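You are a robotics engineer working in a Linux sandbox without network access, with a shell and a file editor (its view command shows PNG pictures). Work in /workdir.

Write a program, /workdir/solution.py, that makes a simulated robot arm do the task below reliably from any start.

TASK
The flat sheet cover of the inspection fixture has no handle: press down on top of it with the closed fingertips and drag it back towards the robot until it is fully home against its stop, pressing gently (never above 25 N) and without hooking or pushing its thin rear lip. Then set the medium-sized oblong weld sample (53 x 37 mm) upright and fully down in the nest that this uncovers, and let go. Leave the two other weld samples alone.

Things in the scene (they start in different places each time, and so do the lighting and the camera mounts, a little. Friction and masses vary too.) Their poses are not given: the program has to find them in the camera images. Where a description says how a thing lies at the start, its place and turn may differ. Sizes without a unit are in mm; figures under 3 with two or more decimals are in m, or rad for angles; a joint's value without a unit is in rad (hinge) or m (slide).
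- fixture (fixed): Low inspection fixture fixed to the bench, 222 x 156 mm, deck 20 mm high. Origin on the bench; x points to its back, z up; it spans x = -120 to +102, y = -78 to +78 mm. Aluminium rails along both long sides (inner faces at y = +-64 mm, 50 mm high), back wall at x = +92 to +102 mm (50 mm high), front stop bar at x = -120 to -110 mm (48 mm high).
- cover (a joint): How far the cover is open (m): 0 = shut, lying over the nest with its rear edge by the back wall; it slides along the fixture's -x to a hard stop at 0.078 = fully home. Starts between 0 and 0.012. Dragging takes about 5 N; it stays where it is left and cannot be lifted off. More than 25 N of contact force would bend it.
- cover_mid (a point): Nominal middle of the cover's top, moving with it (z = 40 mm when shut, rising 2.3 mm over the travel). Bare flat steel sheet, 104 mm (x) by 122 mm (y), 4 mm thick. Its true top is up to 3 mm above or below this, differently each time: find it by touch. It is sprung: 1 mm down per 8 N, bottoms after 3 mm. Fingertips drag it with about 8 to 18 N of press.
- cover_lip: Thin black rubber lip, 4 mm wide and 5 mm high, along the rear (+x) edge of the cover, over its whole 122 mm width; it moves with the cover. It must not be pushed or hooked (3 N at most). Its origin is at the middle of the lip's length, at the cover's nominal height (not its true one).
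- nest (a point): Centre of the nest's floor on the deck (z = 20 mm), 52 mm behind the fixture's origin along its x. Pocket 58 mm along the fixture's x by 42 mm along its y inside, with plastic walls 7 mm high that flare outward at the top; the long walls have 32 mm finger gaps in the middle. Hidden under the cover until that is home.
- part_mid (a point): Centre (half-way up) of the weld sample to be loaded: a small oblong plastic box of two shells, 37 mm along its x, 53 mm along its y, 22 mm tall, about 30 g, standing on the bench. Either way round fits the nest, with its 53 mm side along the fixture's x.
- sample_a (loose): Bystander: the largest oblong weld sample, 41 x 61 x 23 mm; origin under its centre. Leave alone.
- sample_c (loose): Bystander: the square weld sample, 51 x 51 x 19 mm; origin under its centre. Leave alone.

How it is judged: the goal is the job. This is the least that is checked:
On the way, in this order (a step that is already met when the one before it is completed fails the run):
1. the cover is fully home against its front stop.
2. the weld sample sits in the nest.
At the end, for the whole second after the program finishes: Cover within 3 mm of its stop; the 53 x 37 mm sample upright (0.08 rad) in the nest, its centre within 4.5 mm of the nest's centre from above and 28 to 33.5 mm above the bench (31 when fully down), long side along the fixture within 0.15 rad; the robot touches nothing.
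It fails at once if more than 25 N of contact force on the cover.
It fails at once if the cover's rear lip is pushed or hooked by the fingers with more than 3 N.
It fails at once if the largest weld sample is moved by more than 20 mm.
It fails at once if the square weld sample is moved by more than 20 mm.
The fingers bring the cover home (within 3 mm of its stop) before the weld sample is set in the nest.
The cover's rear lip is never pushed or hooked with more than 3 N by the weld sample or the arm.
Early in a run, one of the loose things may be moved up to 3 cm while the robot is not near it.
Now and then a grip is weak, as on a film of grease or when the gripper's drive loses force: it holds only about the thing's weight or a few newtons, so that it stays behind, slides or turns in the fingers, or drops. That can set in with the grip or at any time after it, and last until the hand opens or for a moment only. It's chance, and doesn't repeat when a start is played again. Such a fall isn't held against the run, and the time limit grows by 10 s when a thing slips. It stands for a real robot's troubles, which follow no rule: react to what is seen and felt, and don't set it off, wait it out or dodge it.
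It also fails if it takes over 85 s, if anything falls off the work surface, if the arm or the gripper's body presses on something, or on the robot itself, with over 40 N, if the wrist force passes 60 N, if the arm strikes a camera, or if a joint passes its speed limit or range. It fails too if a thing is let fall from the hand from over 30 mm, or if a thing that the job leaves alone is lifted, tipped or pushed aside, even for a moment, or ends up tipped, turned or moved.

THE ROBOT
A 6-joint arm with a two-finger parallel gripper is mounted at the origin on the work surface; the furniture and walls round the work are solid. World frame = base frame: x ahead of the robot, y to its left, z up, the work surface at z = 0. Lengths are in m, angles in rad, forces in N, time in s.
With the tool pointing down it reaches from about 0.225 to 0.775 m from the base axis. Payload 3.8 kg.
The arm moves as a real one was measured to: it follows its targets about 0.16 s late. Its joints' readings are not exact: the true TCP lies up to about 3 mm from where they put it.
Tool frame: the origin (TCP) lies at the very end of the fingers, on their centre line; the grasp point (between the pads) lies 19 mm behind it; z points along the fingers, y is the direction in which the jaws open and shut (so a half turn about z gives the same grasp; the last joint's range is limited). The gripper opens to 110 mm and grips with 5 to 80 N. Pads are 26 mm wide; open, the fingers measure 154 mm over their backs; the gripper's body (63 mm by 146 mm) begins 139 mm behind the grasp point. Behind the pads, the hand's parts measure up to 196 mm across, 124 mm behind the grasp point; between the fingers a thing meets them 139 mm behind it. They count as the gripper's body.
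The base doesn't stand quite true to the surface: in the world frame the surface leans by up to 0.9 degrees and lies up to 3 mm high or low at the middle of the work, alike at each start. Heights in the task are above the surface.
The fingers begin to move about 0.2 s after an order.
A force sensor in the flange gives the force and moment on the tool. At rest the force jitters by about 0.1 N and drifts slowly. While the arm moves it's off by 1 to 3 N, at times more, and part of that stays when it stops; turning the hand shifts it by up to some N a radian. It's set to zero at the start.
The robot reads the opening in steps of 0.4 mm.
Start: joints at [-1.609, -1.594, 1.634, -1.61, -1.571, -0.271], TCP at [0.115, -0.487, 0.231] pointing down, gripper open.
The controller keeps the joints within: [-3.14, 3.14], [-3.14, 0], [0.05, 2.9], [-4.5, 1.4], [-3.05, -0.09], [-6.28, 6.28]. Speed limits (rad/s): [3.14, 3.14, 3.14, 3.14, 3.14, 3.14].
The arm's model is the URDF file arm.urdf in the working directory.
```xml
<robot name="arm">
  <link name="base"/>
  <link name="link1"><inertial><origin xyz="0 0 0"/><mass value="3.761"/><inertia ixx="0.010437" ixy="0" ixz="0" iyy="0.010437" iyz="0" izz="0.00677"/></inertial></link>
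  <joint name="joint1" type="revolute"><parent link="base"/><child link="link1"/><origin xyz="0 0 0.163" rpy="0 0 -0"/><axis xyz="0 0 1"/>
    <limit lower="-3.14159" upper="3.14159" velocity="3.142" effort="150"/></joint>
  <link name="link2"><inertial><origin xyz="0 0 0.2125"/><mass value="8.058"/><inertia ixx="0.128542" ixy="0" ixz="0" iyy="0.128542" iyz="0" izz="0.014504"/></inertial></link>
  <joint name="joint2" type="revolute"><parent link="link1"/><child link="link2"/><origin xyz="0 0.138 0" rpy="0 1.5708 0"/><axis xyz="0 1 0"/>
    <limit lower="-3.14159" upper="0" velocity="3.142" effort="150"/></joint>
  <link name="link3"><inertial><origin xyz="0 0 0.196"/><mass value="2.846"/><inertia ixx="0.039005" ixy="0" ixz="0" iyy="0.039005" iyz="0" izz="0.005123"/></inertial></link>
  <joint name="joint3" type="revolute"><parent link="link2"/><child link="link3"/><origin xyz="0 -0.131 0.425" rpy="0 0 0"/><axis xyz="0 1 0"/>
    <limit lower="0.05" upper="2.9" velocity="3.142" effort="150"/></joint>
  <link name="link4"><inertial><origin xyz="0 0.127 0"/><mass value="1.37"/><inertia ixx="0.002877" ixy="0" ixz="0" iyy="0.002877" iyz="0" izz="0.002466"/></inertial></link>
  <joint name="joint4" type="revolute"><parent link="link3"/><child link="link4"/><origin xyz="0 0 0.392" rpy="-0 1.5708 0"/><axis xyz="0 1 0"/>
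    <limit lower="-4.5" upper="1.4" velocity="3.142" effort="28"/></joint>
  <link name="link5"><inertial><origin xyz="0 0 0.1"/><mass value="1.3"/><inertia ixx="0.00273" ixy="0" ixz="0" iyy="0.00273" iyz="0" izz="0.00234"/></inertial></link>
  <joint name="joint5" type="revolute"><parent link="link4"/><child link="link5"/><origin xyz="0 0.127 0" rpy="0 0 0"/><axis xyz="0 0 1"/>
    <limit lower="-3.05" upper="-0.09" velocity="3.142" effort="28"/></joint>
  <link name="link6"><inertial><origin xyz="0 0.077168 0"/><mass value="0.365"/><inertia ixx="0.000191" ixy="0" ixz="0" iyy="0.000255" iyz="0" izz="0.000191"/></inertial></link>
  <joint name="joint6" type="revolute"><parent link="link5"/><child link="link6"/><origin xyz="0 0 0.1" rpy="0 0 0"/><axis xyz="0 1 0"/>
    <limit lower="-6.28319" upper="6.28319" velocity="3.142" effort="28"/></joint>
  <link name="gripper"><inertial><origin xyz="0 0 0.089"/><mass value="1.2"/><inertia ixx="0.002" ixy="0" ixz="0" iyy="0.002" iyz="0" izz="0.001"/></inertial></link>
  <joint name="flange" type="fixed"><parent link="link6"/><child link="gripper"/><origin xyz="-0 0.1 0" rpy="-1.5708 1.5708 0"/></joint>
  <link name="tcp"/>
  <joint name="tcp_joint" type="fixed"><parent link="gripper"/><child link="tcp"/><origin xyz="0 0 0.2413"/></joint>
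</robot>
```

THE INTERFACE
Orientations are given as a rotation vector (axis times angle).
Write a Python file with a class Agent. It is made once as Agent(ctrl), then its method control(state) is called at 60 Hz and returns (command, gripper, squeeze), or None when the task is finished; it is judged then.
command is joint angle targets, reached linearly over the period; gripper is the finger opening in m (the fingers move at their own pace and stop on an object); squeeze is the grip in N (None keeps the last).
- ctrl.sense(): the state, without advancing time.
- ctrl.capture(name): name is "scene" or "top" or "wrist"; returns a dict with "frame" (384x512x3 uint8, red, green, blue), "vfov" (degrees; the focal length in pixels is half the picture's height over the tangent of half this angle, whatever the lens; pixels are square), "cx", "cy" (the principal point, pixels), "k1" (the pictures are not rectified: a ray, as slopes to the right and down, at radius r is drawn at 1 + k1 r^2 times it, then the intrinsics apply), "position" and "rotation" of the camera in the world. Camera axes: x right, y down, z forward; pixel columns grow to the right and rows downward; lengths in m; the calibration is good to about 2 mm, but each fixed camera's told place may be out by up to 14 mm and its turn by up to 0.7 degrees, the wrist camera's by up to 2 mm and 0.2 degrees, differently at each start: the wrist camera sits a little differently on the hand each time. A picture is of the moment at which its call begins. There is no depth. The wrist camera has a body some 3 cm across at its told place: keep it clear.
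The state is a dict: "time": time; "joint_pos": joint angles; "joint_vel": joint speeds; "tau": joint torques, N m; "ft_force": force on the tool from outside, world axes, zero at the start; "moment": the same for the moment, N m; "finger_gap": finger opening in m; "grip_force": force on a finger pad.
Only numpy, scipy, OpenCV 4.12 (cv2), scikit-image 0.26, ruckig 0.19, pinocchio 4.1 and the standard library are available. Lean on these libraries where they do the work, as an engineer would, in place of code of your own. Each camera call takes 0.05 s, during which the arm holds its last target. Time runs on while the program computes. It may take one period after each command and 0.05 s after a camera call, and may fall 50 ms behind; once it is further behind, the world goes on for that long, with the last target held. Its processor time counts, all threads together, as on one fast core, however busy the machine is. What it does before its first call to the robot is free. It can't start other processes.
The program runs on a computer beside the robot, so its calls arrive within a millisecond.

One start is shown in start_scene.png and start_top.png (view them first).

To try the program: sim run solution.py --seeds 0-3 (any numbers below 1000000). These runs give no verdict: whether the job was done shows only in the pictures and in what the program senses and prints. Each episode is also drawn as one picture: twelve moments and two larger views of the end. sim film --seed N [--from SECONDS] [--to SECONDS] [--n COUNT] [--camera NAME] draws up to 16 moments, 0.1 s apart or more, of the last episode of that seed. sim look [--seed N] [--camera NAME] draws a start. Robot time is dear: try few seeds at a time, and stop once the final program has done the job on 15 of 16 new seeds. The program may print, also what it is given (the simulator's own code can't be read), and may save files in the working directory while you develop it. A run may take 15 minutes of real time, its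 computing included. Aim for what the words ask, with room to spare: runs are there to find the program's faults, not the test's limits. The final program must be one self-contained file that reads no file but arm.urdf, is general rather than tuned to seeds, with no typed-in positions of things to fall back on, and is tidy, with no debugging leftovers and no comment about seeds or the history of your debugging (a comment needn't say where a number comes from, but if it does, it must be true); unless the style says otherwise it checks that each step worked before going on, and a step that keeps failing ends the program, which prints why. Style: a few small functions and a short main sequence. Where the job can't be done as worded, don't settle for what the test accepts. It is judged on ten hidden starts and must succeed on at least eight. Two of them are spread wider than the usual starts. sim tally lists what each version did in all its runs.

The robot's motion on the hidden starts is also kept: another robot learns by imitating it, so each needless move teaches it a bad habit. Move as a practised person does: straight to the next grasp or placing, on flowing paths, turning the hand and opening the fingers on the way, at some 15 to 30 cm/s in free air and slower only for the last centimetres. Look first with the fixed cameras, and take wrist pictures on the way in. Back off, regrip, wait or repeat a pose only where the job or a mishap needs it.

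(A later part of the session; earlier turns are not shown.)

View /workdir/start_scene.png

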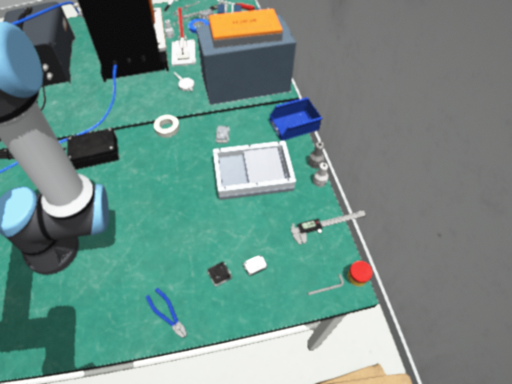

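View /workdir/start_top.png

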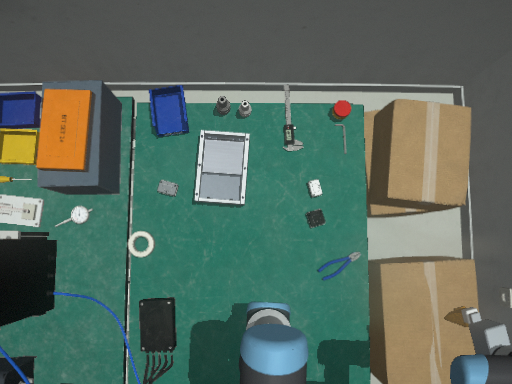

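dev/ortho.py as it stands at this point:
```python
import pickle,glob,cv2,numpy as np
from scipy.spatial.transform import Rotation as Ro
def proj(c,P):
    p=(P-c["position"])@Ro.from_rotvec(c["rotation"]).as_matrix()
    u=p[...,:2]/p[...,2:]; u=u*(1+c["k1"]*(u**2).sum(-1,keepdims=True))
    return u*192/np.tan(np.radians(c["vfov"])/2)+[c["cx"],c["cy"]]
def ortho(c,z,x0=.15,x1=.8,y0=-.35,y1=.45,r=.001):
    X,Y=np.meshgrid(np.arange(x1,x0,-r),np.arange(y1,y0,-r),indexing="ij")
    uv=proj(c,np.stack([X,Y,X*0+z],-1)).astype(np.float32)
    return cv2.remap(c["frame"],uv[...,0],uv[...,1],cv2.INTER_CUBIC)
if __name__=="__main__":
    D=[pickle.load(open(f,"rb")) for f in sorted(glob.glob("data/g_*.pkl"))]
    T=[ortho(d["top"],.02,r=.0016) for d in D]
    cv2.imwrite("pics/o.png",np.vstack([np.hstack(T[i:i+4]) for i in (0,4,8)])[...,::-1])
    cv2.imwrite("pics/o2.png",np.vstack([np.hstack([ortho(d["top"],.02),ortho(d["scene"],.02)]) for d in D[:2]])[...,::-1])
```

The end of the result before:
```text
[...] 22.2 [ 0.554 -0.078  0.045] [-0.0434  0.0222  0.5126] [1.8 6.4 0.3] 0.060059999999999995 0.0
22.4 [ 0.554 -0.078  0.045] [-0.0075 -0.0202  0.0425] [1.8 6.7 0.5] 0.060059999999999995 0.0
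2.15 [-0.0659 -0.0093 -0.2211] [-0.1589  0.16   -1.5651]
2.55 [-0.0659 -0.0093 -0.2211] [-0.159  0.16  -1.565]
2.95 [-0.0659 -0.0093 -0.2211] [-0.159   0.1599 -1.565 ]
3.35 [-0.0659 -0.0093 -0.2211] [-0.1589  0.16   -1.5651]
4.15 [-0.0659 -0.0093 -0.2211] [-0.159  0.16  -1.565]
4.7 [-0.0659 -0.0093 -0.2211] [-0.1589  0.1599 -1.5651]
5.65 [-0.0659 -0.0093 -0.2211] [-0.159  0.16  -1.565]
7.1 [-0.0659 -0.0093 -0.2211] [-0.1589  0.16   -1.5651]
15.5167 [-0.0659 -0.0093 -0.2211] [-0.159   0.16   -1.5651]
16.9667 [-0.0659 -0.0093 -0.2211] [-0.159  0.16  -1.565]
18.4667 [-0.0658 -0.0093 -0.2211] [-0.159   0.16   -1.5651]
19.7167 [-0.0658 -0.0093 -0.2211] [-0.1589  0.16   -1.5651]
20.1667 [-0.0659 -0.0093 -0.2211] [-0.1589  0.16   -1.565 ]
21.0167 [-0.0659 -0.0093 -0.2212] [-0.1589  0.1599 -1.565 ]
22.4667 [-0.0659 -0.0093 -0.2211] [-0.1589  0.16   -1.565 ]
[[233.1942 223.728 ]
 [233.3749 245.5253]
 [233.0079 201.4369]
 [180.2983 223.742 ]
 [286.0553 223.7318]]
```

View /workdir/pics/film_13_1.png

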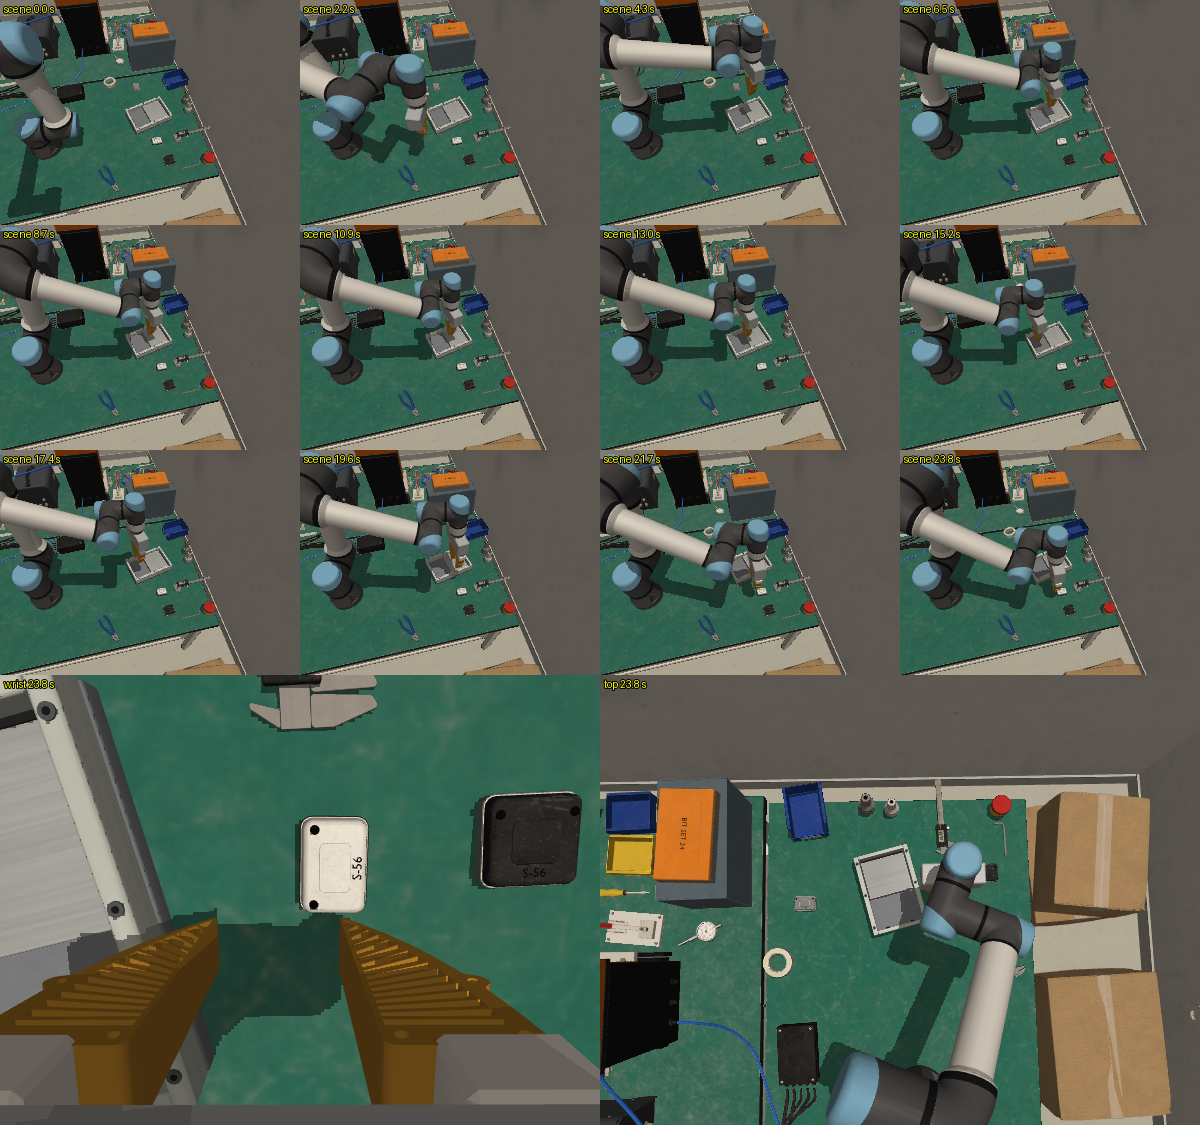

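```bash
cd /workdir; cat > dev/v3.py <<'E'
import pickle,cv2,numpy as np
log,pics=pickle.load(open("data/ex.pkl","rb"))
z=lambda i,x,y,w,h,k:cv2.resize(pics[i]["frame"][y:y+h,x:x+w],None,fx=k,fy=k,interpolation=cv2.INTER_NEAREST)
a=np.hstack([z(16,225,105,110,110,5),z(5,390,160,110,110,5),z(2,235,15,110,110,5)])
b=z(8,110,50,330,130,5)
c=z(2,0,130,330,120,5)
cv2.imwrite("pics/o.png",np.vstack([a,b,c])[...,::-1])
E
python3 dev/v3.py
```

View /workdir/pics/o.png

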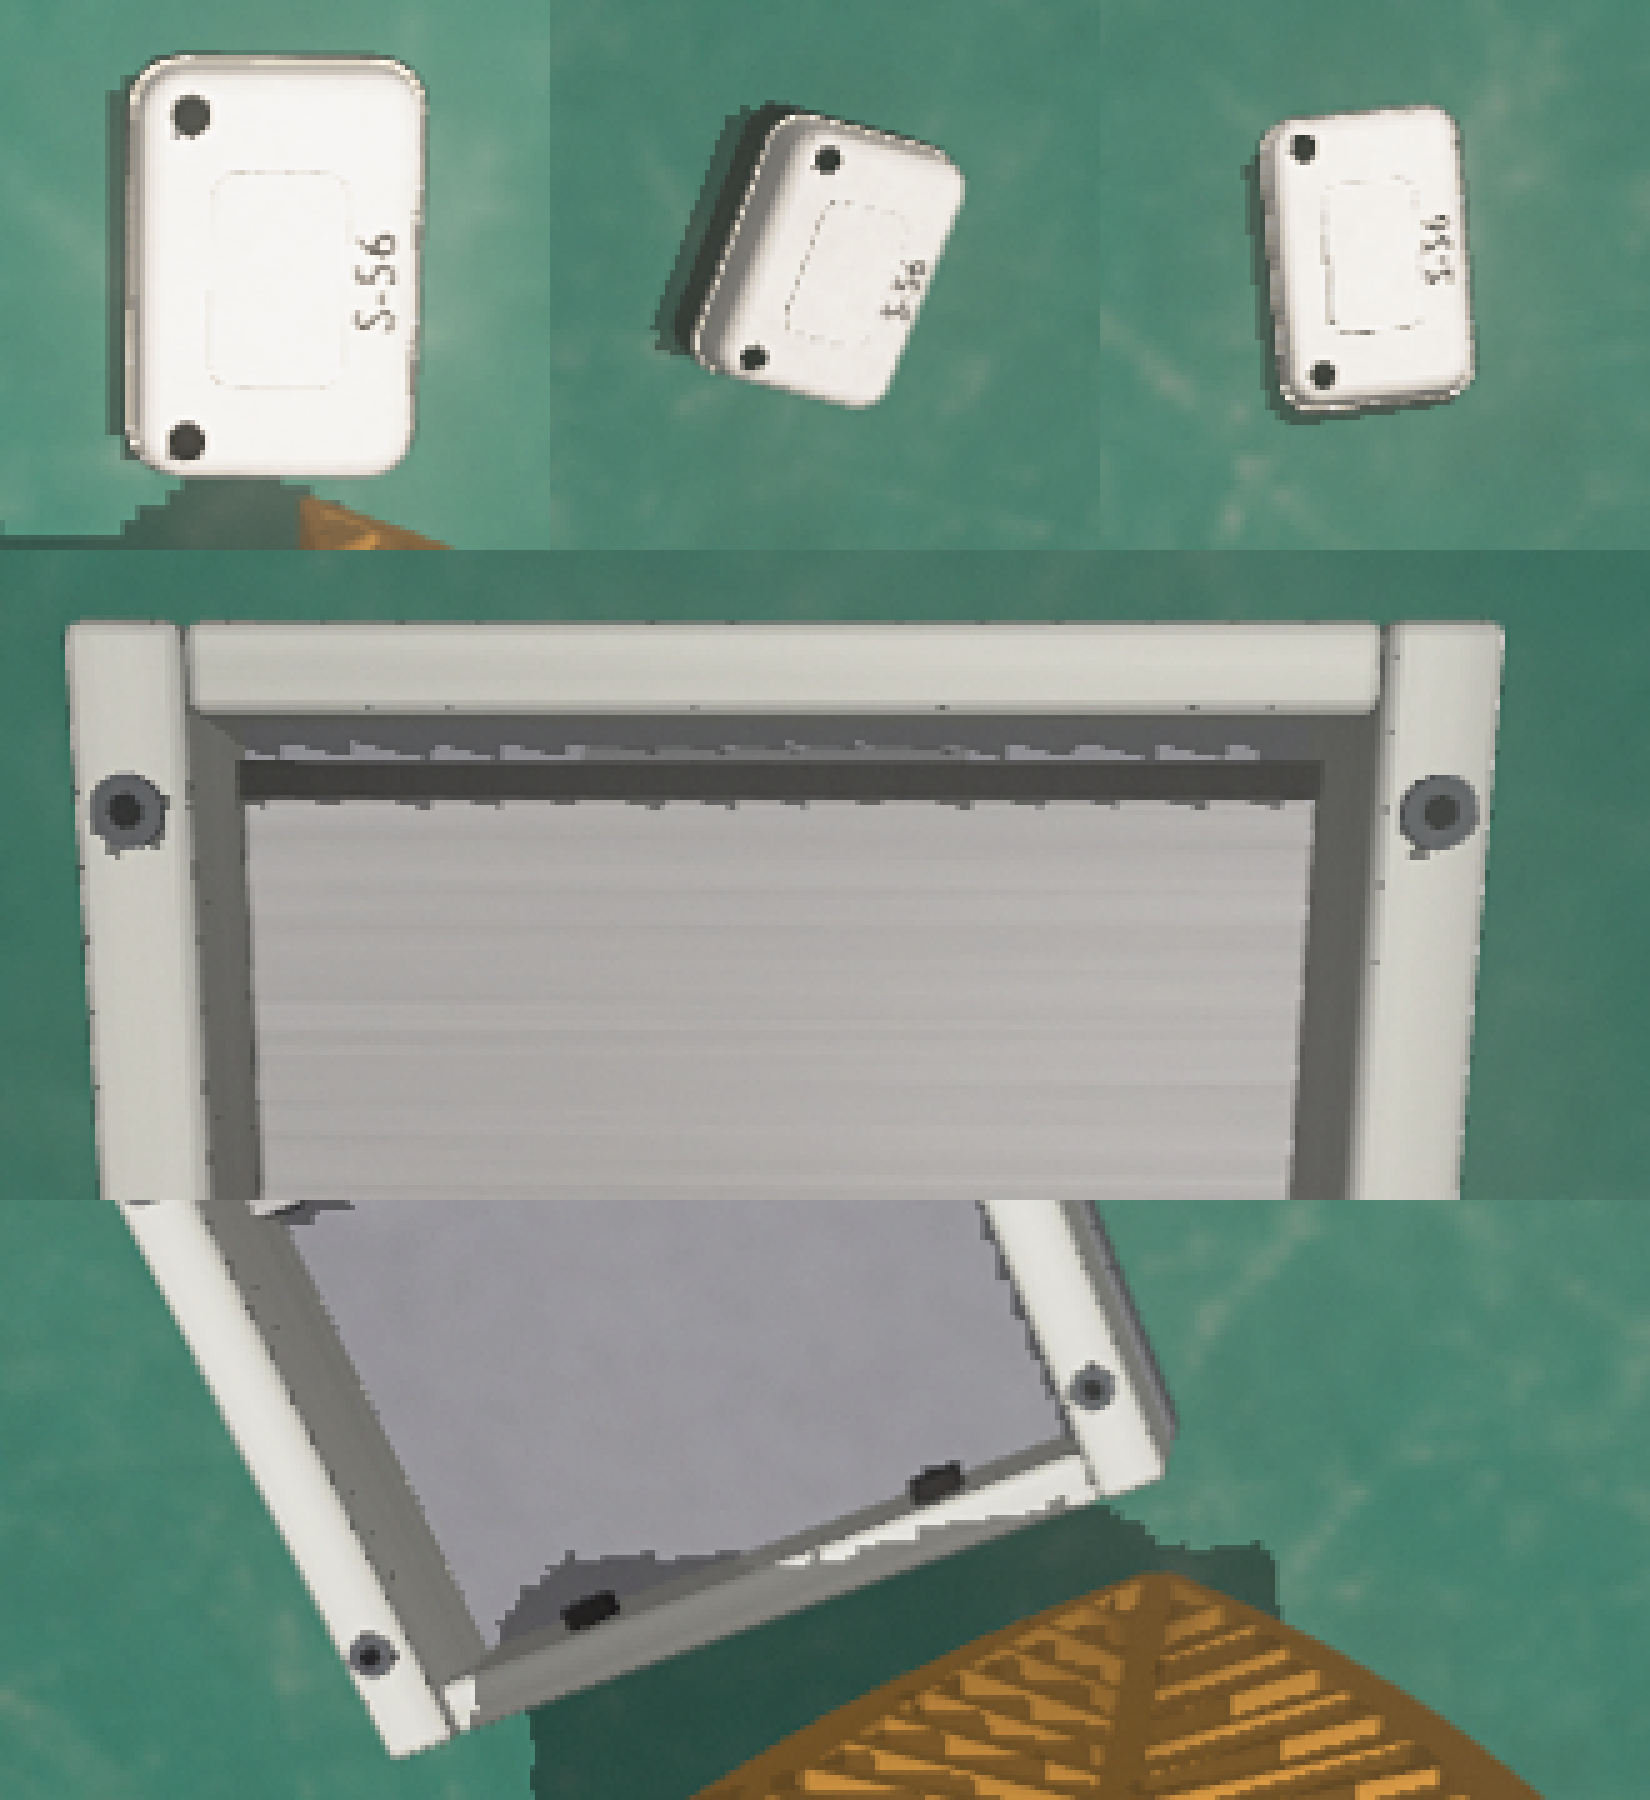

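```bash
cd /workdir; cat > solution.py <<'E'
"""Drag the fixture's cover home with the fingertips, then load the weld sample into the nest.

The top camera finds the things roughly, and wrist pictures taken on the way in refine them.
The job is written as generators: each `yield` lets one control period pass.

A thing's pose is (x, y, z, yaw, lean about x, lean about y), with its origin underneath it.
The hand always points down; its pose is (x, y, z, yaw), with the wrist camera ahead at that yaw.
"""
from collections import deque

import cv2
import numpy as np
import pinocchio as pin
import ruckig
from scipy.optimize import least_squares
from scipy.spatial.transform import Rotation

cv2.setNumThreads(1)

DT = 1 / 60
TRIES = 4

# Fixture and sample, in their own frames (m).
RAIL_TOP = 0.050
DECK_TOP = 0.020
COVER_TOP = 0.040
COVER_TRAVEL = 0.078
COVER_RISE = 0.0023
LIP_HEIGHT = 0.005
LIP_HOME = 0.004            # x of the lip's front face with the cover home
LIP_TO_MIDDLE = 0.048
NEST = np.array([0.052, 0.0, DECK_TOP])
PART_LENGTH, PART_WIDTH = 0.053, 0.037
PART_OUTLINE = 0.017        # height at which the rounded white top shell shows its outline

# Motion (m, m/s, N).
TRAVEL_SPEED = 0.27
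LIFT_SPEED = 0.20
DRAG_SPEED = 0.06
TOUCH_SPEED = 0.012
LOOK_HEIGHT = 0.115
CARRY_HEIGHT = 0.078
GRIP_HEIGHT = 0.007         # fingertips above the sample's underside
OPENING = 0.053
SQUEEZE = 30.0
PRESS = 14.0


class Failure(Exception):
    """The job cannot go on."""


# ---------------------------------------------------------------- geometry

def turn_of(pose):
    return pin.exp3(np.array([pose[4], pose[5], 0.0])) @ pin.rpy.rpyToMatrix(0.0, 0.0, pose[3])


def to_world(pose, points):
    return np.asarray(points) @ turn_of(pose).T + pose[:3]


def to_local(pose, points):
    return (np.asarray(points) - pose[:3]) @ turn_of(pose)


def level(hand):
    """A hand pose as a thing's pose."""
    return np.r_[hand, 0.0, 0.0]


def nearest_half_turn(yaw, reference):
    return yaw + np.pi * np.round((reference - yaw) / np.pi)


def outline(x0, x1, half_width, z, corner, spacing, sign=1):
    """Edge points (x, y, z, normal) of a rectangle; normals point from bright to dark."""
    def spread(a, b):
        return np.linspace(a + corner, b - corner, round((b - a - 2 * corner) / spacing) + 1)
    sides = [(x, s * half_width, z, 0, s * sign, 0) for s in (-1, 1) for x in spread(x0, x1)]
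    ends = [(x, y, z, s * sign, 0, 0) for x, s in ((x0, -1), (x1, 1))
            for y in spread(-half_width, half_width)]
    return np.array(sides + ends)


FIXTURE_EDGES = np.vstack([outline(-0.120, 0.102, 0.078, RAIL_TOP, 0.006, 0.006),
                           outline(-0.110, 0.092, 0.064, RAIL_TOP, 0.006, 0.006, sign=-1)])
FIXTURE_EDGES[FIXTURE_EDGES[:, 0] < -0.109, 2] = 0.048      # the stop bar is lower
PART_EDGES = outline(-0.026, 0.026, 0.018, PART_OUTLINE, 0.006, 0.002)


# ---------------------------------------------------------------- vision

class Picture:
    """A calibrated picture, kept as whiteness: the mat and the fingers come out dark."""

    def __init__(self, shot):
        red, green, blue = cv2.split(shot["frame"])
        self.white = cv2.min(cv2.min(red, green), blue).astype(np.float32)
        self.position = np.asarray(shot["position"])
        self.turn = Rotation.from_rotvec(shot["rotation"]).as_matrix()
        self.focal = self.white.shape[0] / 2 / np.tan(np.radians(shot["vfov"]) / 2)
        self.centre = np.array([shot["cx"], shot["cy"]])
        self.k1 = shot["k1"]

    def sample(self, points):
        """Whiteness at a 2-D array of world points; NaN outside the picture."""
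        rays = (points - self.position) @ self.turn
        slopes = rays[..., :2] / rays[..., 2:]
        slopes *= 1 + self.k1 * (slopes ** 2).sum(-1, keepdims=True)
        pixels = (slopes * self.focal + self.centre).astype(np.float32)
        return cv2.remap(self.white, pixels, None, cv2.INTER_LINEAR, borderValue=np.nan)


def search(picture, edges, guess, reach, yaws, cell):
    """Match an outline's edge directions near `guess`; returns (best pose, score of 0 to 1)."""
    half = int(np.ceil(np.linalg.norm(edges[:, :2], axis=1).max() / cell))
    count = half + int(reach / cell)
    axis = np.arange(-count, count + 1) * cell
    x, y = np.meshgrid(guess[0] + axis, guess[1] + axis)
    plan = picture.sample(np.dstack([x, y, np.full_like(x, guess[2] + edges[0, 2])]))
    plan = cv2.GaussianBlur(plan, (3, 3), 0.7)
    slope = np.nan_to_num(np.dstack([cv2.Sobel(plan, -1, 1, 0), cv2.Sobel(plan, -1, 0, 1)]) / 8)
    slope /= np.linalg.norm(slope, axis=2, keepdims=True) + 15
    best, best_score = None, -np.inf
    for yaw in yaws:
        turn = pin.rpy.rpyToMatrix(0.0, 0.0, yaw)[:2, :2]
        columns, rows = np.round(edges[:, :2] @ turn.T / cell + half).astype(int).T
        template = np.zeros((2 * half + 1, 2 * half + 1, 2), np.float32)
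        np.add.at(template, (rows, columns), -edges[:, 3:5] @ turn.T / len(edges))
        _, score, _, (column, row) = cv2.minMaxLoc(cv2.matchTemplate(slope, template, cv2.TM_CCORR))
        if score > best_score:
            best_score = score
            best = np.r_[x[0, column + half], y[row + half, 0], guess[2], yaw, guess[4:]]
    return best, best_score


def find_edges(picture, edges, pose, span):
    """The steepest fall in whiteness across each model edge: (edges seen, rays to them)."""
    steps = np.linspace(-span, span, 25)
    points = to_world(pose, edges[:, None, :3] + steps[:, None] * edges[:, None, 3:])
    profiles = picture.sample(points)
    fall = cv2.GaussianBlur(np.nan_to_num(-np.gradient(profiles, steps, axis=1)), (7, 1), 1.5)
    peak = fall.argmax(axis=1)
    seen = (fall.max(axis=1) > 6000) & (peak > 0) & (peak < len(steps) - 1)
    seen &= np.isfinite(profiles).all(axis=1)
    return edges[seen], points[seen, peak[seen]] - picture.position


def edge_errors(pose, picture, edges, rays):
    """How far each ray passes from its model edge, in mm."""
    eye, rays = to_local(pose, picture.position), rays @ turn_of(pose)
    hits = eye + rays * ((edges[:, 2] - eye[2]) / rays[:, 2])[:, None]
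    return 1000 * ((hits - edges[:, :3]) * edges[:, 3:]).sum(axis=1)


def refine(pictures, edges, guess, slack):
    """Fit a pose to the edges in the pictures, within about `slack` of `guess`.

    Also returns the share of edge points that agree in the newest picture, taken on the
    long sides or on the ends, whichever is worse.
    """
    pose = guess
    for span in (0.005, 0.0025):
        found = [(picture, *find_edges(picture, edges, pose, span)) for picture in pictures]

        def errors(trial):
            misses = np.concatenate([edge_errors(trial, *view) for view in found])
            return np.r_[np.arcsinh(misses * 2) / 2, (trial - guess) / slack]

        pose = least_squares(errors, pose, x_scale=0.001, ftol=1e-3, max_nfev=8).x
    agree = found[-1][1][np.abs(edge_errors(pose, *found[-1])) < 1.2]
    return pose, min(np.count_nonzero(agree[:, k]) / np.count_nonzero(edges[:, k]) for k in (3, 4))


def survey(picture):
    """Rough poses of the fixture and of the sample, anywhere in front of the robot."""
    middle = np.array([0.48, 0.0, 0.0, 0.0, 0.0, 0.0])
    fixture, score = search(picture, FIXTURE_EDGES, middle, 0.3, np.arange(-0.9, 0.91, 0.05), 0.004)
    if score < 0.3:
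        raise Failure("the top camera does not show the fixture")
    part, score = search(picture, PART_EDGES, middle, 0.42, np.arange(0, np.pi, 0.16), 0.003)
    if score < 0.4:
        raise Failure("the top camera does not show the sample")
    return fixture, part


def locate_fixture(pictures, guess):
    """The fixture's pose from wrist pictures, or None."""
    if len(pictures) == 1:
        yaws = guess[3] + np.arange(-0.06, 0.061, 0.02)
        guess, _ = search(pictures[0], FIXTURE_EDGES, guess, 0.05, yaws, 0.002)
    slack = np.array([0.01, 0.01, 0.01, 0.1, 0.005, 0.005])
    pose, share = refine(pictures, FIXTURE_EDGES, guess, slack)
    return pose if share > 0.25 else None


def locate_part(picture, guess, reach, turn):
    """The sample's pose within `reach` and `turn` of `guess` and at its height, or None."""
    yaws = guess[3] + np.linspace(-turn, turn, 2 * int(turn / 0.1) + 1)
    pose, _ = search(picture, PART_EDGES, guess, reach, yaws, 0.002)
    slack = np.array([0.01, 0.01, 1e-5, 1.0, 1e-4, 1e-4])
    pose, share = refine([picture], PART_EDGES, pose, slack)
    return pose if share > 0.4 else None


def locate_lip(picture, fixture):
    """Fixture x of the black lip's front face: the sharpest darkening behind the cover."""
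    x = np.arange(LIP_HOME - 0.010, LIP_HOME + COVER_TRAVEL + 0.008, 0.00025)
    y = np.r_[-0.052:-0.030:12j, 0.030:0.052:12j]
    x, y = np.meshgrid(x, y)
    z = COVER_TOP + LIP_HEIGHT + COVER_RISE * (1 - (x - LIP_HOME) / COVER_TRAVEL)
    profile = picture.sample(to_world(fixture, np.dstack([x, y, z])))
    profile = np.log(np.median(np.nan_to_num(profile, nan=255), axis=0) + 1)
    darkening = np.convolve(profile, np.r_[-np.ones(12), np.ones(12)] / 12, "valid")
    if darkening.max() < 0.3:
        raise Failure("the cover's lip cannot be seen")
    return x[0, darkening.argmax() + 12]


# ---------------------------------------------------------------- motion

class Stroke:
    """A straight, jerk-limited shift of the hand. Strokes that overlap add up to a curve."""

    def __init__(self, shift, speed):
        length = max(np.linalg.norm(shift[:3]), 0.16 * abs(shift[3]), 1e-5)
        plan = ruckig.InputParameter(1)
        plan.target_position = [length]
        plan.max_velocity, plan.max_acceleration, plan.max_jerk = [speed], [0.8], [6.0]
        self.profile = ruckig.Trajectory(1)
        ruckig.Ruckig(1).calculate(plan, self.profile)
        self.direction, self.length = shift / length, length
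        self.time_left, self.rest = self.profile.duration, shift

    def advance(self):
        self.time_left = max(self.time_left - DT, 0.0)
        done = self.profile.at_time(self.profile.duration - self.time_left)[0][0]
        before, self.rest = self.rest, self.direction * (self.length - done)
        return before - self.rest


class Robot:
    """The arm, gripper and sensors, steered by strokes plus a drift velocity."""

    def __init__(self, ctrl):
        self.model = pin.buildModelFromUrdf("arm.urdf")
        self.data = self.model.createData()
        self.tcp = self.model.getFrameId("tcp")
        self.ctrl = ctrl
        self.forces = deque(maxlen=20)
        self.read(ctrl.sense())
        self.joints = np.array(self.state["joint_pos"])
        self.target = self.hand.copy()
        self.opening = self.state["finger_gap"]
        self.strokes = []
        self.velocity, self.drift = np.zeros(4), np.zeros(4)
        self.zero_force()

    def placement(self, joints):
        pin.framesForwardKinematics(self.model, self.data, np.asarray(joints))
        return self.data.oMf[self.tcp]

    def read(self, state):
        self.state = state
        self.forces.append(np.array(state["ft_force"]))
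        tool = self.placement(state["joint_pos"])
        self.hand = np.r_[tool.translation, np.arctan2(-tool.rotation[1, 0], -tool.rotation[0, 0])]

    def zero_force(self):
        self.bias = np.mean(self.forces, axis=0)

    def force(self):
        return np.mean(list(self.forces)[-2:], axis=0) - self.bias

    def look(self, camera="wrist"):
        self.read(self.ctrl.sense())
        return Picture(self.ctrl.capture(camera))

    def goal(self):
        return self.target + sum(stroke.rest for stroke in self.strokes)

    def distance_left(self):
        return np.linalg.norm((self.goal() - self.hand)[:2])

    def shift(self, shift, speed=TRAVEL_SPEED):
        self.strokes.append(Stroke(np.asarray(shift, float), speed))
        return self.strokes[-1]

    def move_over(self, xy, yaw):
        goal = self.goal()
        return self.shift(np.r_[xy[:2], goal[2], yaw] - goal)

    def move_to_height(self, z, speed=LIFT_SPEED):
        return self.shift([0, 0, z - self.goal()[2], 0], speed)

    def halt(self):
        """Drop all strokes and coast to rest."""
        self.strokes, self.drift = [], self.velocity

    def step(self):
        """Advance one period; returns the joint targets. The drift dies away unless renewed."""
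        self.velocity = self.drift + sum(stroke.advance() for stroke in self.strokes) / DT
        self.target = self.target + self.velocity * DT
        self.strokes = [stroke for stroke in self.strokes if stroke.time_left > 0]
        self.drift = 0.75 * self.drift
        turn = pin.rpy.rpyToMatrix(0.0, np.pi, self.target[3])
        for _ in range(2):
            tool = self.placement(self.joints)
            error = np.r_[self.target[:3] - tool.translation, pin.log3(turn @ tool.rotation.T)]
            jacobian = pin.computeFrameJacobian(self.model, self.data, self.joints, self.tcp,
                                                pin.LOCAL_WORLD_ALIGNED)
            self.joints = self.joints + np.linalg.solve(jacobian, error)
        return self.joints


def until(condition, limit=6.0):
    """Let periods pass until the condition holds or `limit` seconds are up; says which."""
    for _ in range(round(limit / DT)):
        if condition():
            return True
        yield
    return False


def settle(robot, tolerance=0.001):
    yield from until(lambda: np.linalg.norm((robot.goal() - robot.hand)[:3]) < tolerance)


# ---------------------------------------------------------------- the job

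class Job:
    def __init__(self, robot):
        self.robot = robot
        self.views = []         # wrist pictures of the fixture
        self.fixture = self.part = self.lip = None

    def run(self):
        self.fixture, self.part = survey(self.robot.look("top"))
        yield from self.reach_cover()
        yield from self.retry(self.drag_cover, "the cover does not come home")
        yield from self.retry(self.load_part, "the sample does not get into the nest")

    def retry(self, step, complaint):
        for _ in range(TRIES):
            if (yield from step()):
                return
        raise Failure(complaint)

    def note(self, text):
        print(f"{self.robot.state['time']:5.1f} s: {text}")

    def height(self, z, above):
        """World height of a point `z` above the bench, over the point `above`."""
        return to_world(self.fixture, np.r_[to_local(self.fixture, above[:3])[:2], z])[2]

    def see_fixture(self, picture):
        pose = locate_fixture(self.views[-2:] + [picture], self.fixture)
        if pose is None:
            return False
        if not self.views:      # the top camera misplaces the sample as it did the fixture
            self.part[:2] += pose[:2] - self.fixture[:2]
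        self.views.append(picture)
        self.fixture = pose
        return True

    # The cover.

    def cover_middle(self):
        opened = LIP_HOME + COVER_TRAVEL - self.lip
        z = COVER_TOP + COVER_RISE * opened / COVER_TRAVEL
        return to_world(self.fixture, [self.lip - LIP_TO_MIDDLE, 0.0, z])

    def reach_cover(self):
        """Travel to the cover with the fingers closing, finding the fixture on the way in."""
        robot = self.robot
        robot.opening = 0.0
        self.lip = LIP_HOME + COVER_TRAVEL
        robot.shift(np.r_[self.cover_middle()[:2], 0.16, self.fixture[3]] - robot.goal())
        for distance in (0.10, 0.04, 0.002):
            yield from until(lambda: robot.distance_left() < distance)
            if self.see_fixture(robot.look()):
                return
        raise Failure("the wrist camera does not show the fixture")

    def bear_down(self, force):
        """One period of force control: sinks at touch speed when free, rests at `force`."""
        felt = self.robot.force()
        excess = max(felt[2] / force - 1, (np.linalg.norm(felt) - 21) / 5)
        self.robot.drift[2] = TOUCH_SPEED * np.clip(excess, -1, 1)

    def touch_cover(self):
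        robot = self.robot
        robot.move_over(self.cover_middle(), self.fixture[3])
        descent = robot.move_to_height(self.cover_middle()[2] + 0.008, 0.16)
        yield from until(lambda: robot.hand[2] < self.cover_middle()[2] + 0.07)
        picture = robot.look()
        self.see_fixture(picture)
        self.lip = locate_lip(picture, self.fixture)
        middle = self.cover_middle()
        robot.shift(np.r_[middle + [0, 0, 0.008], self.fixture[3]] - robot.goal())
        yield from until(lambda: descent.time_left < 0.15)
        robot.zero_force()
        while robot.force()[2] < 0.75 * PRESS:
            if robot.hand[2] < middle[2] - 0.012:
                raise Failure("the fingertips do not meet the cover")
            self.bear_down(PRESS)
            yield

    def drag_cover(self):
        """Press on the cover and drag it a little past home, so the fingertips slide at the stop."""
        robot = self.robot
        yield from self.touch_cover()
        travel = self.lip - LIP_HOME + 0.004
        slope = np.array([-1.0, 0.0, COVER_RISE / COVER_TRAVEL])
        robot.shift(np.r_[turn_of(self.fixture) @ slope * travel, 0.0], DRAG_SPEED)
        while robot.strokes or robot.distance_left() > 0.003:
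            self.bear_down(PRESS)
            yield
        picture = robot.look()
        robot.move_to_height(self.height(LOOK_HEIGHT, robot.hand))
        self.lip = locate_lip(picture, self.fixture)
        self.note(f"cover {1000 * (self.lip - LIP_HOME):.1f} mm from its stop")
        yield from until(lambda: robot.target[2] > self.height(RAIL_TOP + 0.003, robot.hand))
        return self.lip - LIP_HOME < 0.0015

    # The sample.

    def support(self, point):
        """Height above the bench of what lies under a point."""
        x, y, _ = to_local(self.fixture, point[:3])
        if abs(y) > 0.078 or not -0.120 < x < 0.102:
            return 0.0
        return DECK_TOP if x > self.lip else COVER_TOP + COVER_RISE

    def see_part(self, reach, turn):
        """Look for the sample near where it was last known, resting on whatever is there."""
        picture = self.robot.look()
        levels = {0.0, DECK_TOP, COVER_TOP + COVER_RISE}
        for z in sorted(levels, key=lambda z: z != self.support(self.part)):
            guess = np.r_[self.part[:2], self.height(z, self.part), self.part[3], self.fixture[4:]]
            pose = locate_part(picture, guess, reach, turn)
            if pose is not None and self.support(pose) == z:
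                self.part = pose
                return True
        return False

    def aim_at_part(self):
        return self.robot.move_over(self.part, nearest_half_turn(self.part[3], self.robot.goal()[3]))

    def reach_part(self):
        """Travel over the sample with the fingers opening, finding it on the way in."""
        robot = self.robot
        robot.opening = OPENING
        robot.move_over(self.part, nearest_half_turn(self.part[3], self.fixture[3]))
        for distance, reach, turn in ((0.05, 0.05, 0.5), (0.005, 0.12, np.pi / 2)):
            yield from until(lambda: robot.distance_left() < distance)
            if self.see_part(reach, turn):
                return
        raise Failure("the wrist camera does not show the sample lying upright")

    def holding(self):
        return abs(self.robot.state["finger_gap"] - PART_WIDTH) < 0.005

    def grasp_part(self):
        robot = self.robot
        self.aim_at_part()
        yield from until(lambda: np.linalg.norm((robot.goal() - robot.target)[:2]) < 0.025)
        robot.move_to_height(self.part[2] + GRIP_HEIGHT, 0.15)
        yield from until(lambda: robot.hand[2] < self.part[2] + 0.085)
        if self.see_part(0.01, 0.1):
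            self.aim_at_part()
        robot.zero_force()
        while robot.hand[2] > robot.goal()[2] + 0.004:
            if robot.force()[2] > 8:
                self.note("the fingers met something on the way down")
                robot.halt()
                return False
            yield
        robot.opening = 0.0
        yield from until(lambda: robot.state["grip_force"] > 0.7 * SQUEEZE, 0.9)
        if not self.holding():
            self.note("the fingers did not close on the sample")
        return self.holding()

    def see_grip(self, grip):
        """The sample's (x, y, z, yaw) relative to the hand; `grip` if it cannot be made out."""
        picture = self.robot.look()
        hand = level(self.robot.hand)
        pose = locate_part(picture, level(np.r_[to_world(hand, grip[:3]), hand[3]]), 0.015, 0.0)
        return grip if pose is None else np.r_[to_local(hand, pose[:3]), pose[3] - hand[3]]

    def seat(self, grip):
        """The hand's pose that puts the sample on the nest's floor."""
        yaw = nearest_half_turn(self.fixture[3], self.robot.goal()[3]) - grip[3]
        return np.r_[to_world(level(np.r_[to_world(self.fixture, NEST), yaw]), -grip[:3]), yaw]

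    def place_part(self):
        """Lift the sample, carry it over the side rail and lower it until it bears in the nest."""
        robot = self.robot
        grip = np.array([0.0, 0.0, -GRIP_HEIGHT, 0.0])
        robot.move_to_height(self.height(CARRY_HEIGHT, self.fixture))
        yield from until(lambda: robot.target[2] > self.height(RAIL_TOP, self.fixture))
        grip = self.see_grip(grip)
        seat = self.seat(grip)
        robot.move_over(seat, seat[3])
        yield from until(lambda: robot.distance_left() < 0.03)
        grip = self.see_grip(grip)
        seat = self.seat(grip)
        robot.move_over(seat, seat[3])
        descent = robot.move_to_height(seat[2] + 0.008, 0.13)
        yield from until(lambda: descent.time_left < 0.15)
        robot.zero_force()
        while robot.force()[2] < 3.5 and robot.hand[2] > seat[2] - 0.004:
            self.bear_down(PRESS)
            yield
        robot.halt()
        self.note(f"sample set down at {1000 * (robot.hand[2] - seat[2]):+.1f} mm from the expected height")

    def watch_grip(self, motion):
        """Run a motion, and stop it if the sample leaves the fingers."""
        for _ in motion:
            yield
            if not self.holding():
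                self.note("the sample slipped out of the fingers")
                self.robot.halt()
                return False
        return True

    def let_go(self):
        """Open the fingers and rise to where the sample can be seen again."""
        robot = self.robot
        self.part = level(robot.hand)
        robot.opening = OPENING
        yield from until(lambda: robot.state["finger_gap"] > PART_WIDTH + 0.005, 1.0)
        robot.move_to_height(self.height(LOOK_HEIGHT - 0.02, robot.hand))
        yield from settle(robot, 0.01)

    def is_seated(self):
        if not self.see_part(0.03, 0.3):
            return False
        offset = to_local(self.fixture, self.part[:3]) - NEST
        twist = nearest_half_turn(self.part[3], self.fixture[3]) - self.fixture[3]
        self.note(f"sample ({1000 * offset[0]:+.1f}, {1000 * offset[1]:+.1f}) mm and "
                  f"{twist:+.2f} rad from the nest's centre line")
        return np.abs(offset[:2]).max() < 0.0032 and abs(twist) < 0.12

    def load_part(self):
        yield from self.reach_part()
        if (yield from self.grasp_part()):
            yield from self.watch_grip(self.place_part())
        yield from self.let_go()
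        return self.is_seated()


class Agent:
    def __init__(self, ctrl):
        self.robot = Robot(ctrl)
        self.job = Job(self.robot)
        self.steps = self.job.run()

    def control(self, state):
        self.robot.read(state)
        try:
            next(self.steps)
        except StopIteration:
            self.job.note("done")
            return None
        except Failure as failure:
            self.job.note(f"giving up: {failure}")
            return None
        return self.robot.step(), self.robot.opening, SQUEEZE
E
cat > dev/t1.py <<'E'
import sys,glob,pickle,time; sys.path.insert(0,".")
from solution import *
import solution as S
np.set_printoptions(precision=4,suppress=True,linewidth=200)
mid=np.array([0.48,0,0,0,0,0.])
for f in sorted(glob.glob("data/g_*.pkl")):
    d=pickle.load(open(f,"rb")); P=Picture(d["top"]); t=time.process_time()
    fx,s=search(P,FIXTURE_EDGES,mid,0.3,np.arange(-0.9,0.91,0.05),0.004); t1=time.process_time()
    pt,s2=search(P,PART_EDGES,mid,0.42,np.arange(0,np.pi,0.16),0.003); t2=time.process_time()
    # runner-up
    r=(pt[:3]+[0,0,.02]-P.position)@P.turn; u=r[:2]/r[2]; u=u*(1+P.k1*u@u)*P.focal+P.centre
    w=P.white[int(u[1]),int(u[0])]
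    cv2.circle(P.white,tuple(int(v) for v in u),14,50,-1)
    p3,s3=search(P,PART_EDGES,mid,0.42,np.arange(0,np.pi,0.16),0.003)
    print(fx[[0,1,3]],round(s,2),pt[[0,1,3]],round(s2,2),w,"2nd",p3[:2],round(s3,2),"local",to_local(fx,pt[:3])[:2],round(t1-t,3),round(t2-t1,3))
log,pics=pickle.load(open("data/ex.pkl","rb"))
P=[Picture(p) for p in pics]; fx,pt=survey(P[0]); print(fx,pt)
for i in range(1,17):
    if pics[i]["name"]!="wrist": continue
    t=time.process_time()
    g,s=search(P[i],FIXTURE_EDGES,fx,0.05,fx[3]+np.arange(-0.06,0.061,0.02),0.002); t1=time.process_time()
    p,sh=refine([P[i]],FIXTURE_EDGES,g,np.array([0.01,0.01,0.01,0.1,0.005,0.005])); t2=time.process_time()
    print(i,g[:4],round(s,2),p,round(sh,2),round(t1-t,3),round(t2-t1,3),round(locate_lip(P[i],p),4) if 2<i<9 else "")
for ids in ([3,6],[3,7],[4,7],[2,3,7],[3,7,9],[2,3,4,5,6,7,8,9,10,12,13,14,15]):
    g=locate_fixture([P[ids[0]]],fx); t=time.process_time(); print(ids,locate_fixture([P[i] for i in ids],g),time.process_time()-t)
pt[:2]+=g[:2]-fx[:2];print(pt)
for i in (2,3,4,5,6,7,13,14,15,16):
    t=time.process_time()
    q,s=search(P[i],PART_EDGES,pt,.05,pt[3]+np.linspace(-.5,.5,11),.002)
    print(i,round(s,2),*refine([P[i]],PART_EDGES,q,np.array([0.01,0.01,1e-5,1,1e-4,1e-4])),round(time.process_time()-t,3))
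E
python3 dev/t1.py
```

```text
[0.564 0.108 0.05 ] 0.66 [0.543 0.297 1.6  ] 0.77 249.0 2nd [ 0.594 -0.225] 0.56 local [-0.0115  0.1898] 0.248 0.298
[0.552 0.084 0.25 ] 0.68 [ 0.555 -0.078  0.   ] 0.77 237.0 2nd [0.822 0.411] 0.6 local [-0.0372 -0.1577] 0.16 0.271
[ 0.452 -0.044 -0.25 ] 0.71 [ 0.588 -0.165  1.76 ] 0.78 245.0 2nd [0.846 0.399] 0.66 local [ 0.1617 -0.0836] 0.12 0.203
[ 0.604  0.064 -0.3  ] 0.67 [ 0.633 -0.18   1.12 ] 0.76 240.0 2nd [0.843 0.393] 0.61 local [ 0.0998 -0.2245] 0.187 0.304
[ 0.616  0.088 -0.15 ] 0.65 [ 0.558 -0.276  2.88 ] 0.75 242.0 2nd [ 0.438 -0.207] 0.67 local [-0.003  -0.3686] 0.189 0.314
[ 0.504  0.068 -0.25 ] 0.65 [ 0.444 -0.093  0.48 ] 0.75 242.0 2nd [0.519 0.354] 0.64 local [-0.0183 -0.1708] 0.184 0.327
[ 0.568  0.112 -0.15 ] 0.65 [0.381 0.219 1.92 ] 0.75 230.0 2nd [ 0.564 -0.246] 0.58 local [-0.2009  0.0779] 0.124 0.243
[ 0.448  0.116 -0.05 ] 0.62 [ 0.564 -0.282  0.48 ] 0.73 215.0 2nd [0.828 0.393] 0.58 local [ 0.1357 -0.3917] 0.136 0.248
[0.532 0.148 0.15 ] 0.65 [ 0.552 -0.255  2.08 ] 0.77 244.0 2nd [0.831 0.387] 0.67 local [-0.0404 -0.4015] 0.145 0.244
[ 0.448  0.128 -0.25 ] 0.71 [0.48  0.291 1.76 ] 0.75 239.0 2nd [0.81  0.393] 0.67 local [-0.0093  0.1658] 0.154 0.266
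[0.584 0.1   0.15 ] 0.65 [ 0.591 -0.096  1.76 ] 0.77 243.0 2nd [0.846 0.399] 0.65 local [-0.0224 -0.1948] 0.164 0.328
[ 0.58   0.016 -0.2  ] 0.73 [ 0.534 -0.174  0.96 ] 0.76 248.0 2nd [0.834 0.399] 0.61 local [-0.0073 -0.1954] 0.209 0.264
[0.552 0.084 0.    0.25  0.    0.   ] [ 0.555 -0.078  0.     0.     0.     0.   ]
1 [0.562 0.07  0.    0.25 ] 0.2 [ 0.5634  0.0776 -0.0209  0.2508 -0.0001 -0.0006] 0.27 0.025 0.009 
2 [0.562 0.068 0.    0.25 ] 0.4 [ 0.5616  0.0709 -0.0061  0.2497  0.0002 -0.0019] 0.49 0.032 0.012 
3 [0.564 0.07  0.    0.25 ] 0.5 [ 0.5636  0.0703 -0.0051  0.2505  0.0013 -0.0009] 0.47 0.034 0.016 0.0823
4 [0.562 0.07  0.    0.25 ] 0.42 [ 0.5626  0.0697 -0.0035  0.249   0.0002 -0.0001] 0.5 0.031 0.009 0.083
5 [0.562 0.07  0.    0.25 ] 0.44 [ 0.5622  0.0695 -0.003   0.2481  0.0002  0.0007] 0.47 0.022 0.011 0.0835
6 [0.562 0.07  0.    0.25 ] 0.43 [ 0.5622  0.0696 -0.0034  0.249   0.0002 -0.    ] 0.5 0.029 0.01 0.0835
7 [0.562 0.07  0.    0.25 ] 0.41 [ 0.5623  0.0696 -0.0025  0.2497  0.0006  0.0004] 0.48 0.029 0.012 0.0833
8 [0.562 0.07  0.    0.25 ] 0.39 [ 0.5623  0.0698 -0.0025  0.25    0.0006 -0.0004] 0.43 0.022 0.007 0.0833
9 [0.534 0.062 0.    0.25 ] 0.31 [ 0.5324  0.0619 -0.003   0.2487  0.0017 -0.002 ] 0.18 0.021 0.011 
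10 [0.536 0.062 0.    0.25 ] 0.34 [ 0.535   0.0622 -0.0031  0.2522  0.0004 -0.0004] 0.11 0.022 0.007 
12 [0.562 0.07  0.    0.25 ] 0.31 [ 0.5617  0.0701 -0.0023  0.2456 -0.0005 -0.0001] 0.4 0.029 0.013 
13 [0.564 0.07  0.    0.25 ] 0.49 [ 0.5625  0.07   -0.001   0.2499 -0.002  -0.001 ] 0.46 0.044 0.015 
14 [0.562 0.07  0.    0.25 ] 0.22 [ 0.5624  0.0712 -0.0007  0.25   -0.0005  0.0003] 0.25 0.037 0.016 
15 [0.562 0.07  0.    0.25 ] 0.14 [ 0.5623  0.0712 -0.0003  0.2512 -0.0002  0.0005] 0.21 0.04 0.014 
16 [0.564 0.072 0.    0.25 ] 0.1 [ 0.5513  0.0765 -0.0193  0.2496 -0.0006  0.0001] 0.06 0.036 0.02 
[3, 6] [ 0.5629  0.0698 -0.0032  0.2491  0.0014 -0.0044] 0.01992533399999985
[3, 7] [ 0.5638  0.0702 -0.0047  0.2505  0.0076 -0.0151] 0.016541636999999554
[4, 7] [ 0.5634  0.0699 -0.005   0.2524  0.0083 -0.0145] 0.026849381999999977
[2, 3, 7] [ 0.5627  0.0698 -0.0026  0.2488 -0.0014 -0.0061] 0.028759012000000084
[3, 7, 9] None 0.0254278199999991
[2, 3, 4, 5, 6, 7, 8, 9, 10, 12, 13, 14, 15] None 0.15285615800000052
[ 0.5646 -0.0911  0.      0.      0.      0.    ]
2 0.75 [ 0.5638 -0.0957 -0.     -0.0047  0.      0.    ] 0.6538461538461539 0.065
3 0.7 [ 0.5871 -0.1069  0.      0.0033 -0.     -0.    ] 0.47619047619047616 0.055
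4 0.72 [ 0.5874 -0.1079 -0.     -0.0109  0.     -0.    ] 0.5 0.05
5 0.71 [ 0.5872 -0.1085 -0.     -0.0207  0.     -0.    ] 0.5 0.038
6 0.7 [ 0.5871 -0.1088 -0.     -0.0117  0.      0.    ] 0.5 0.024
7 0.46 [ 0.587  -0.1043  0.     -0.014   0.      0.    ] 0.5238095238095238 0.024
13 0.69 [ 0.5873 -0.1064  0.     -0.008  -0.      0.    ] 0.5 0.028
14 0.75 [ 0.5876 -0.1056  0.     -0.009  -0.     -0.    ] 0.8809523809523809 0.029
15 0.75 [ 0.5878 -0.106  -0.     -0.0101  0.     -0.    ] 0.5476190476190477 0.031
16 0.75 [ 0.5875 -0.1054 -0.     -0.0149  0.     -0.    ] 0.7142857142857143 0.027
```

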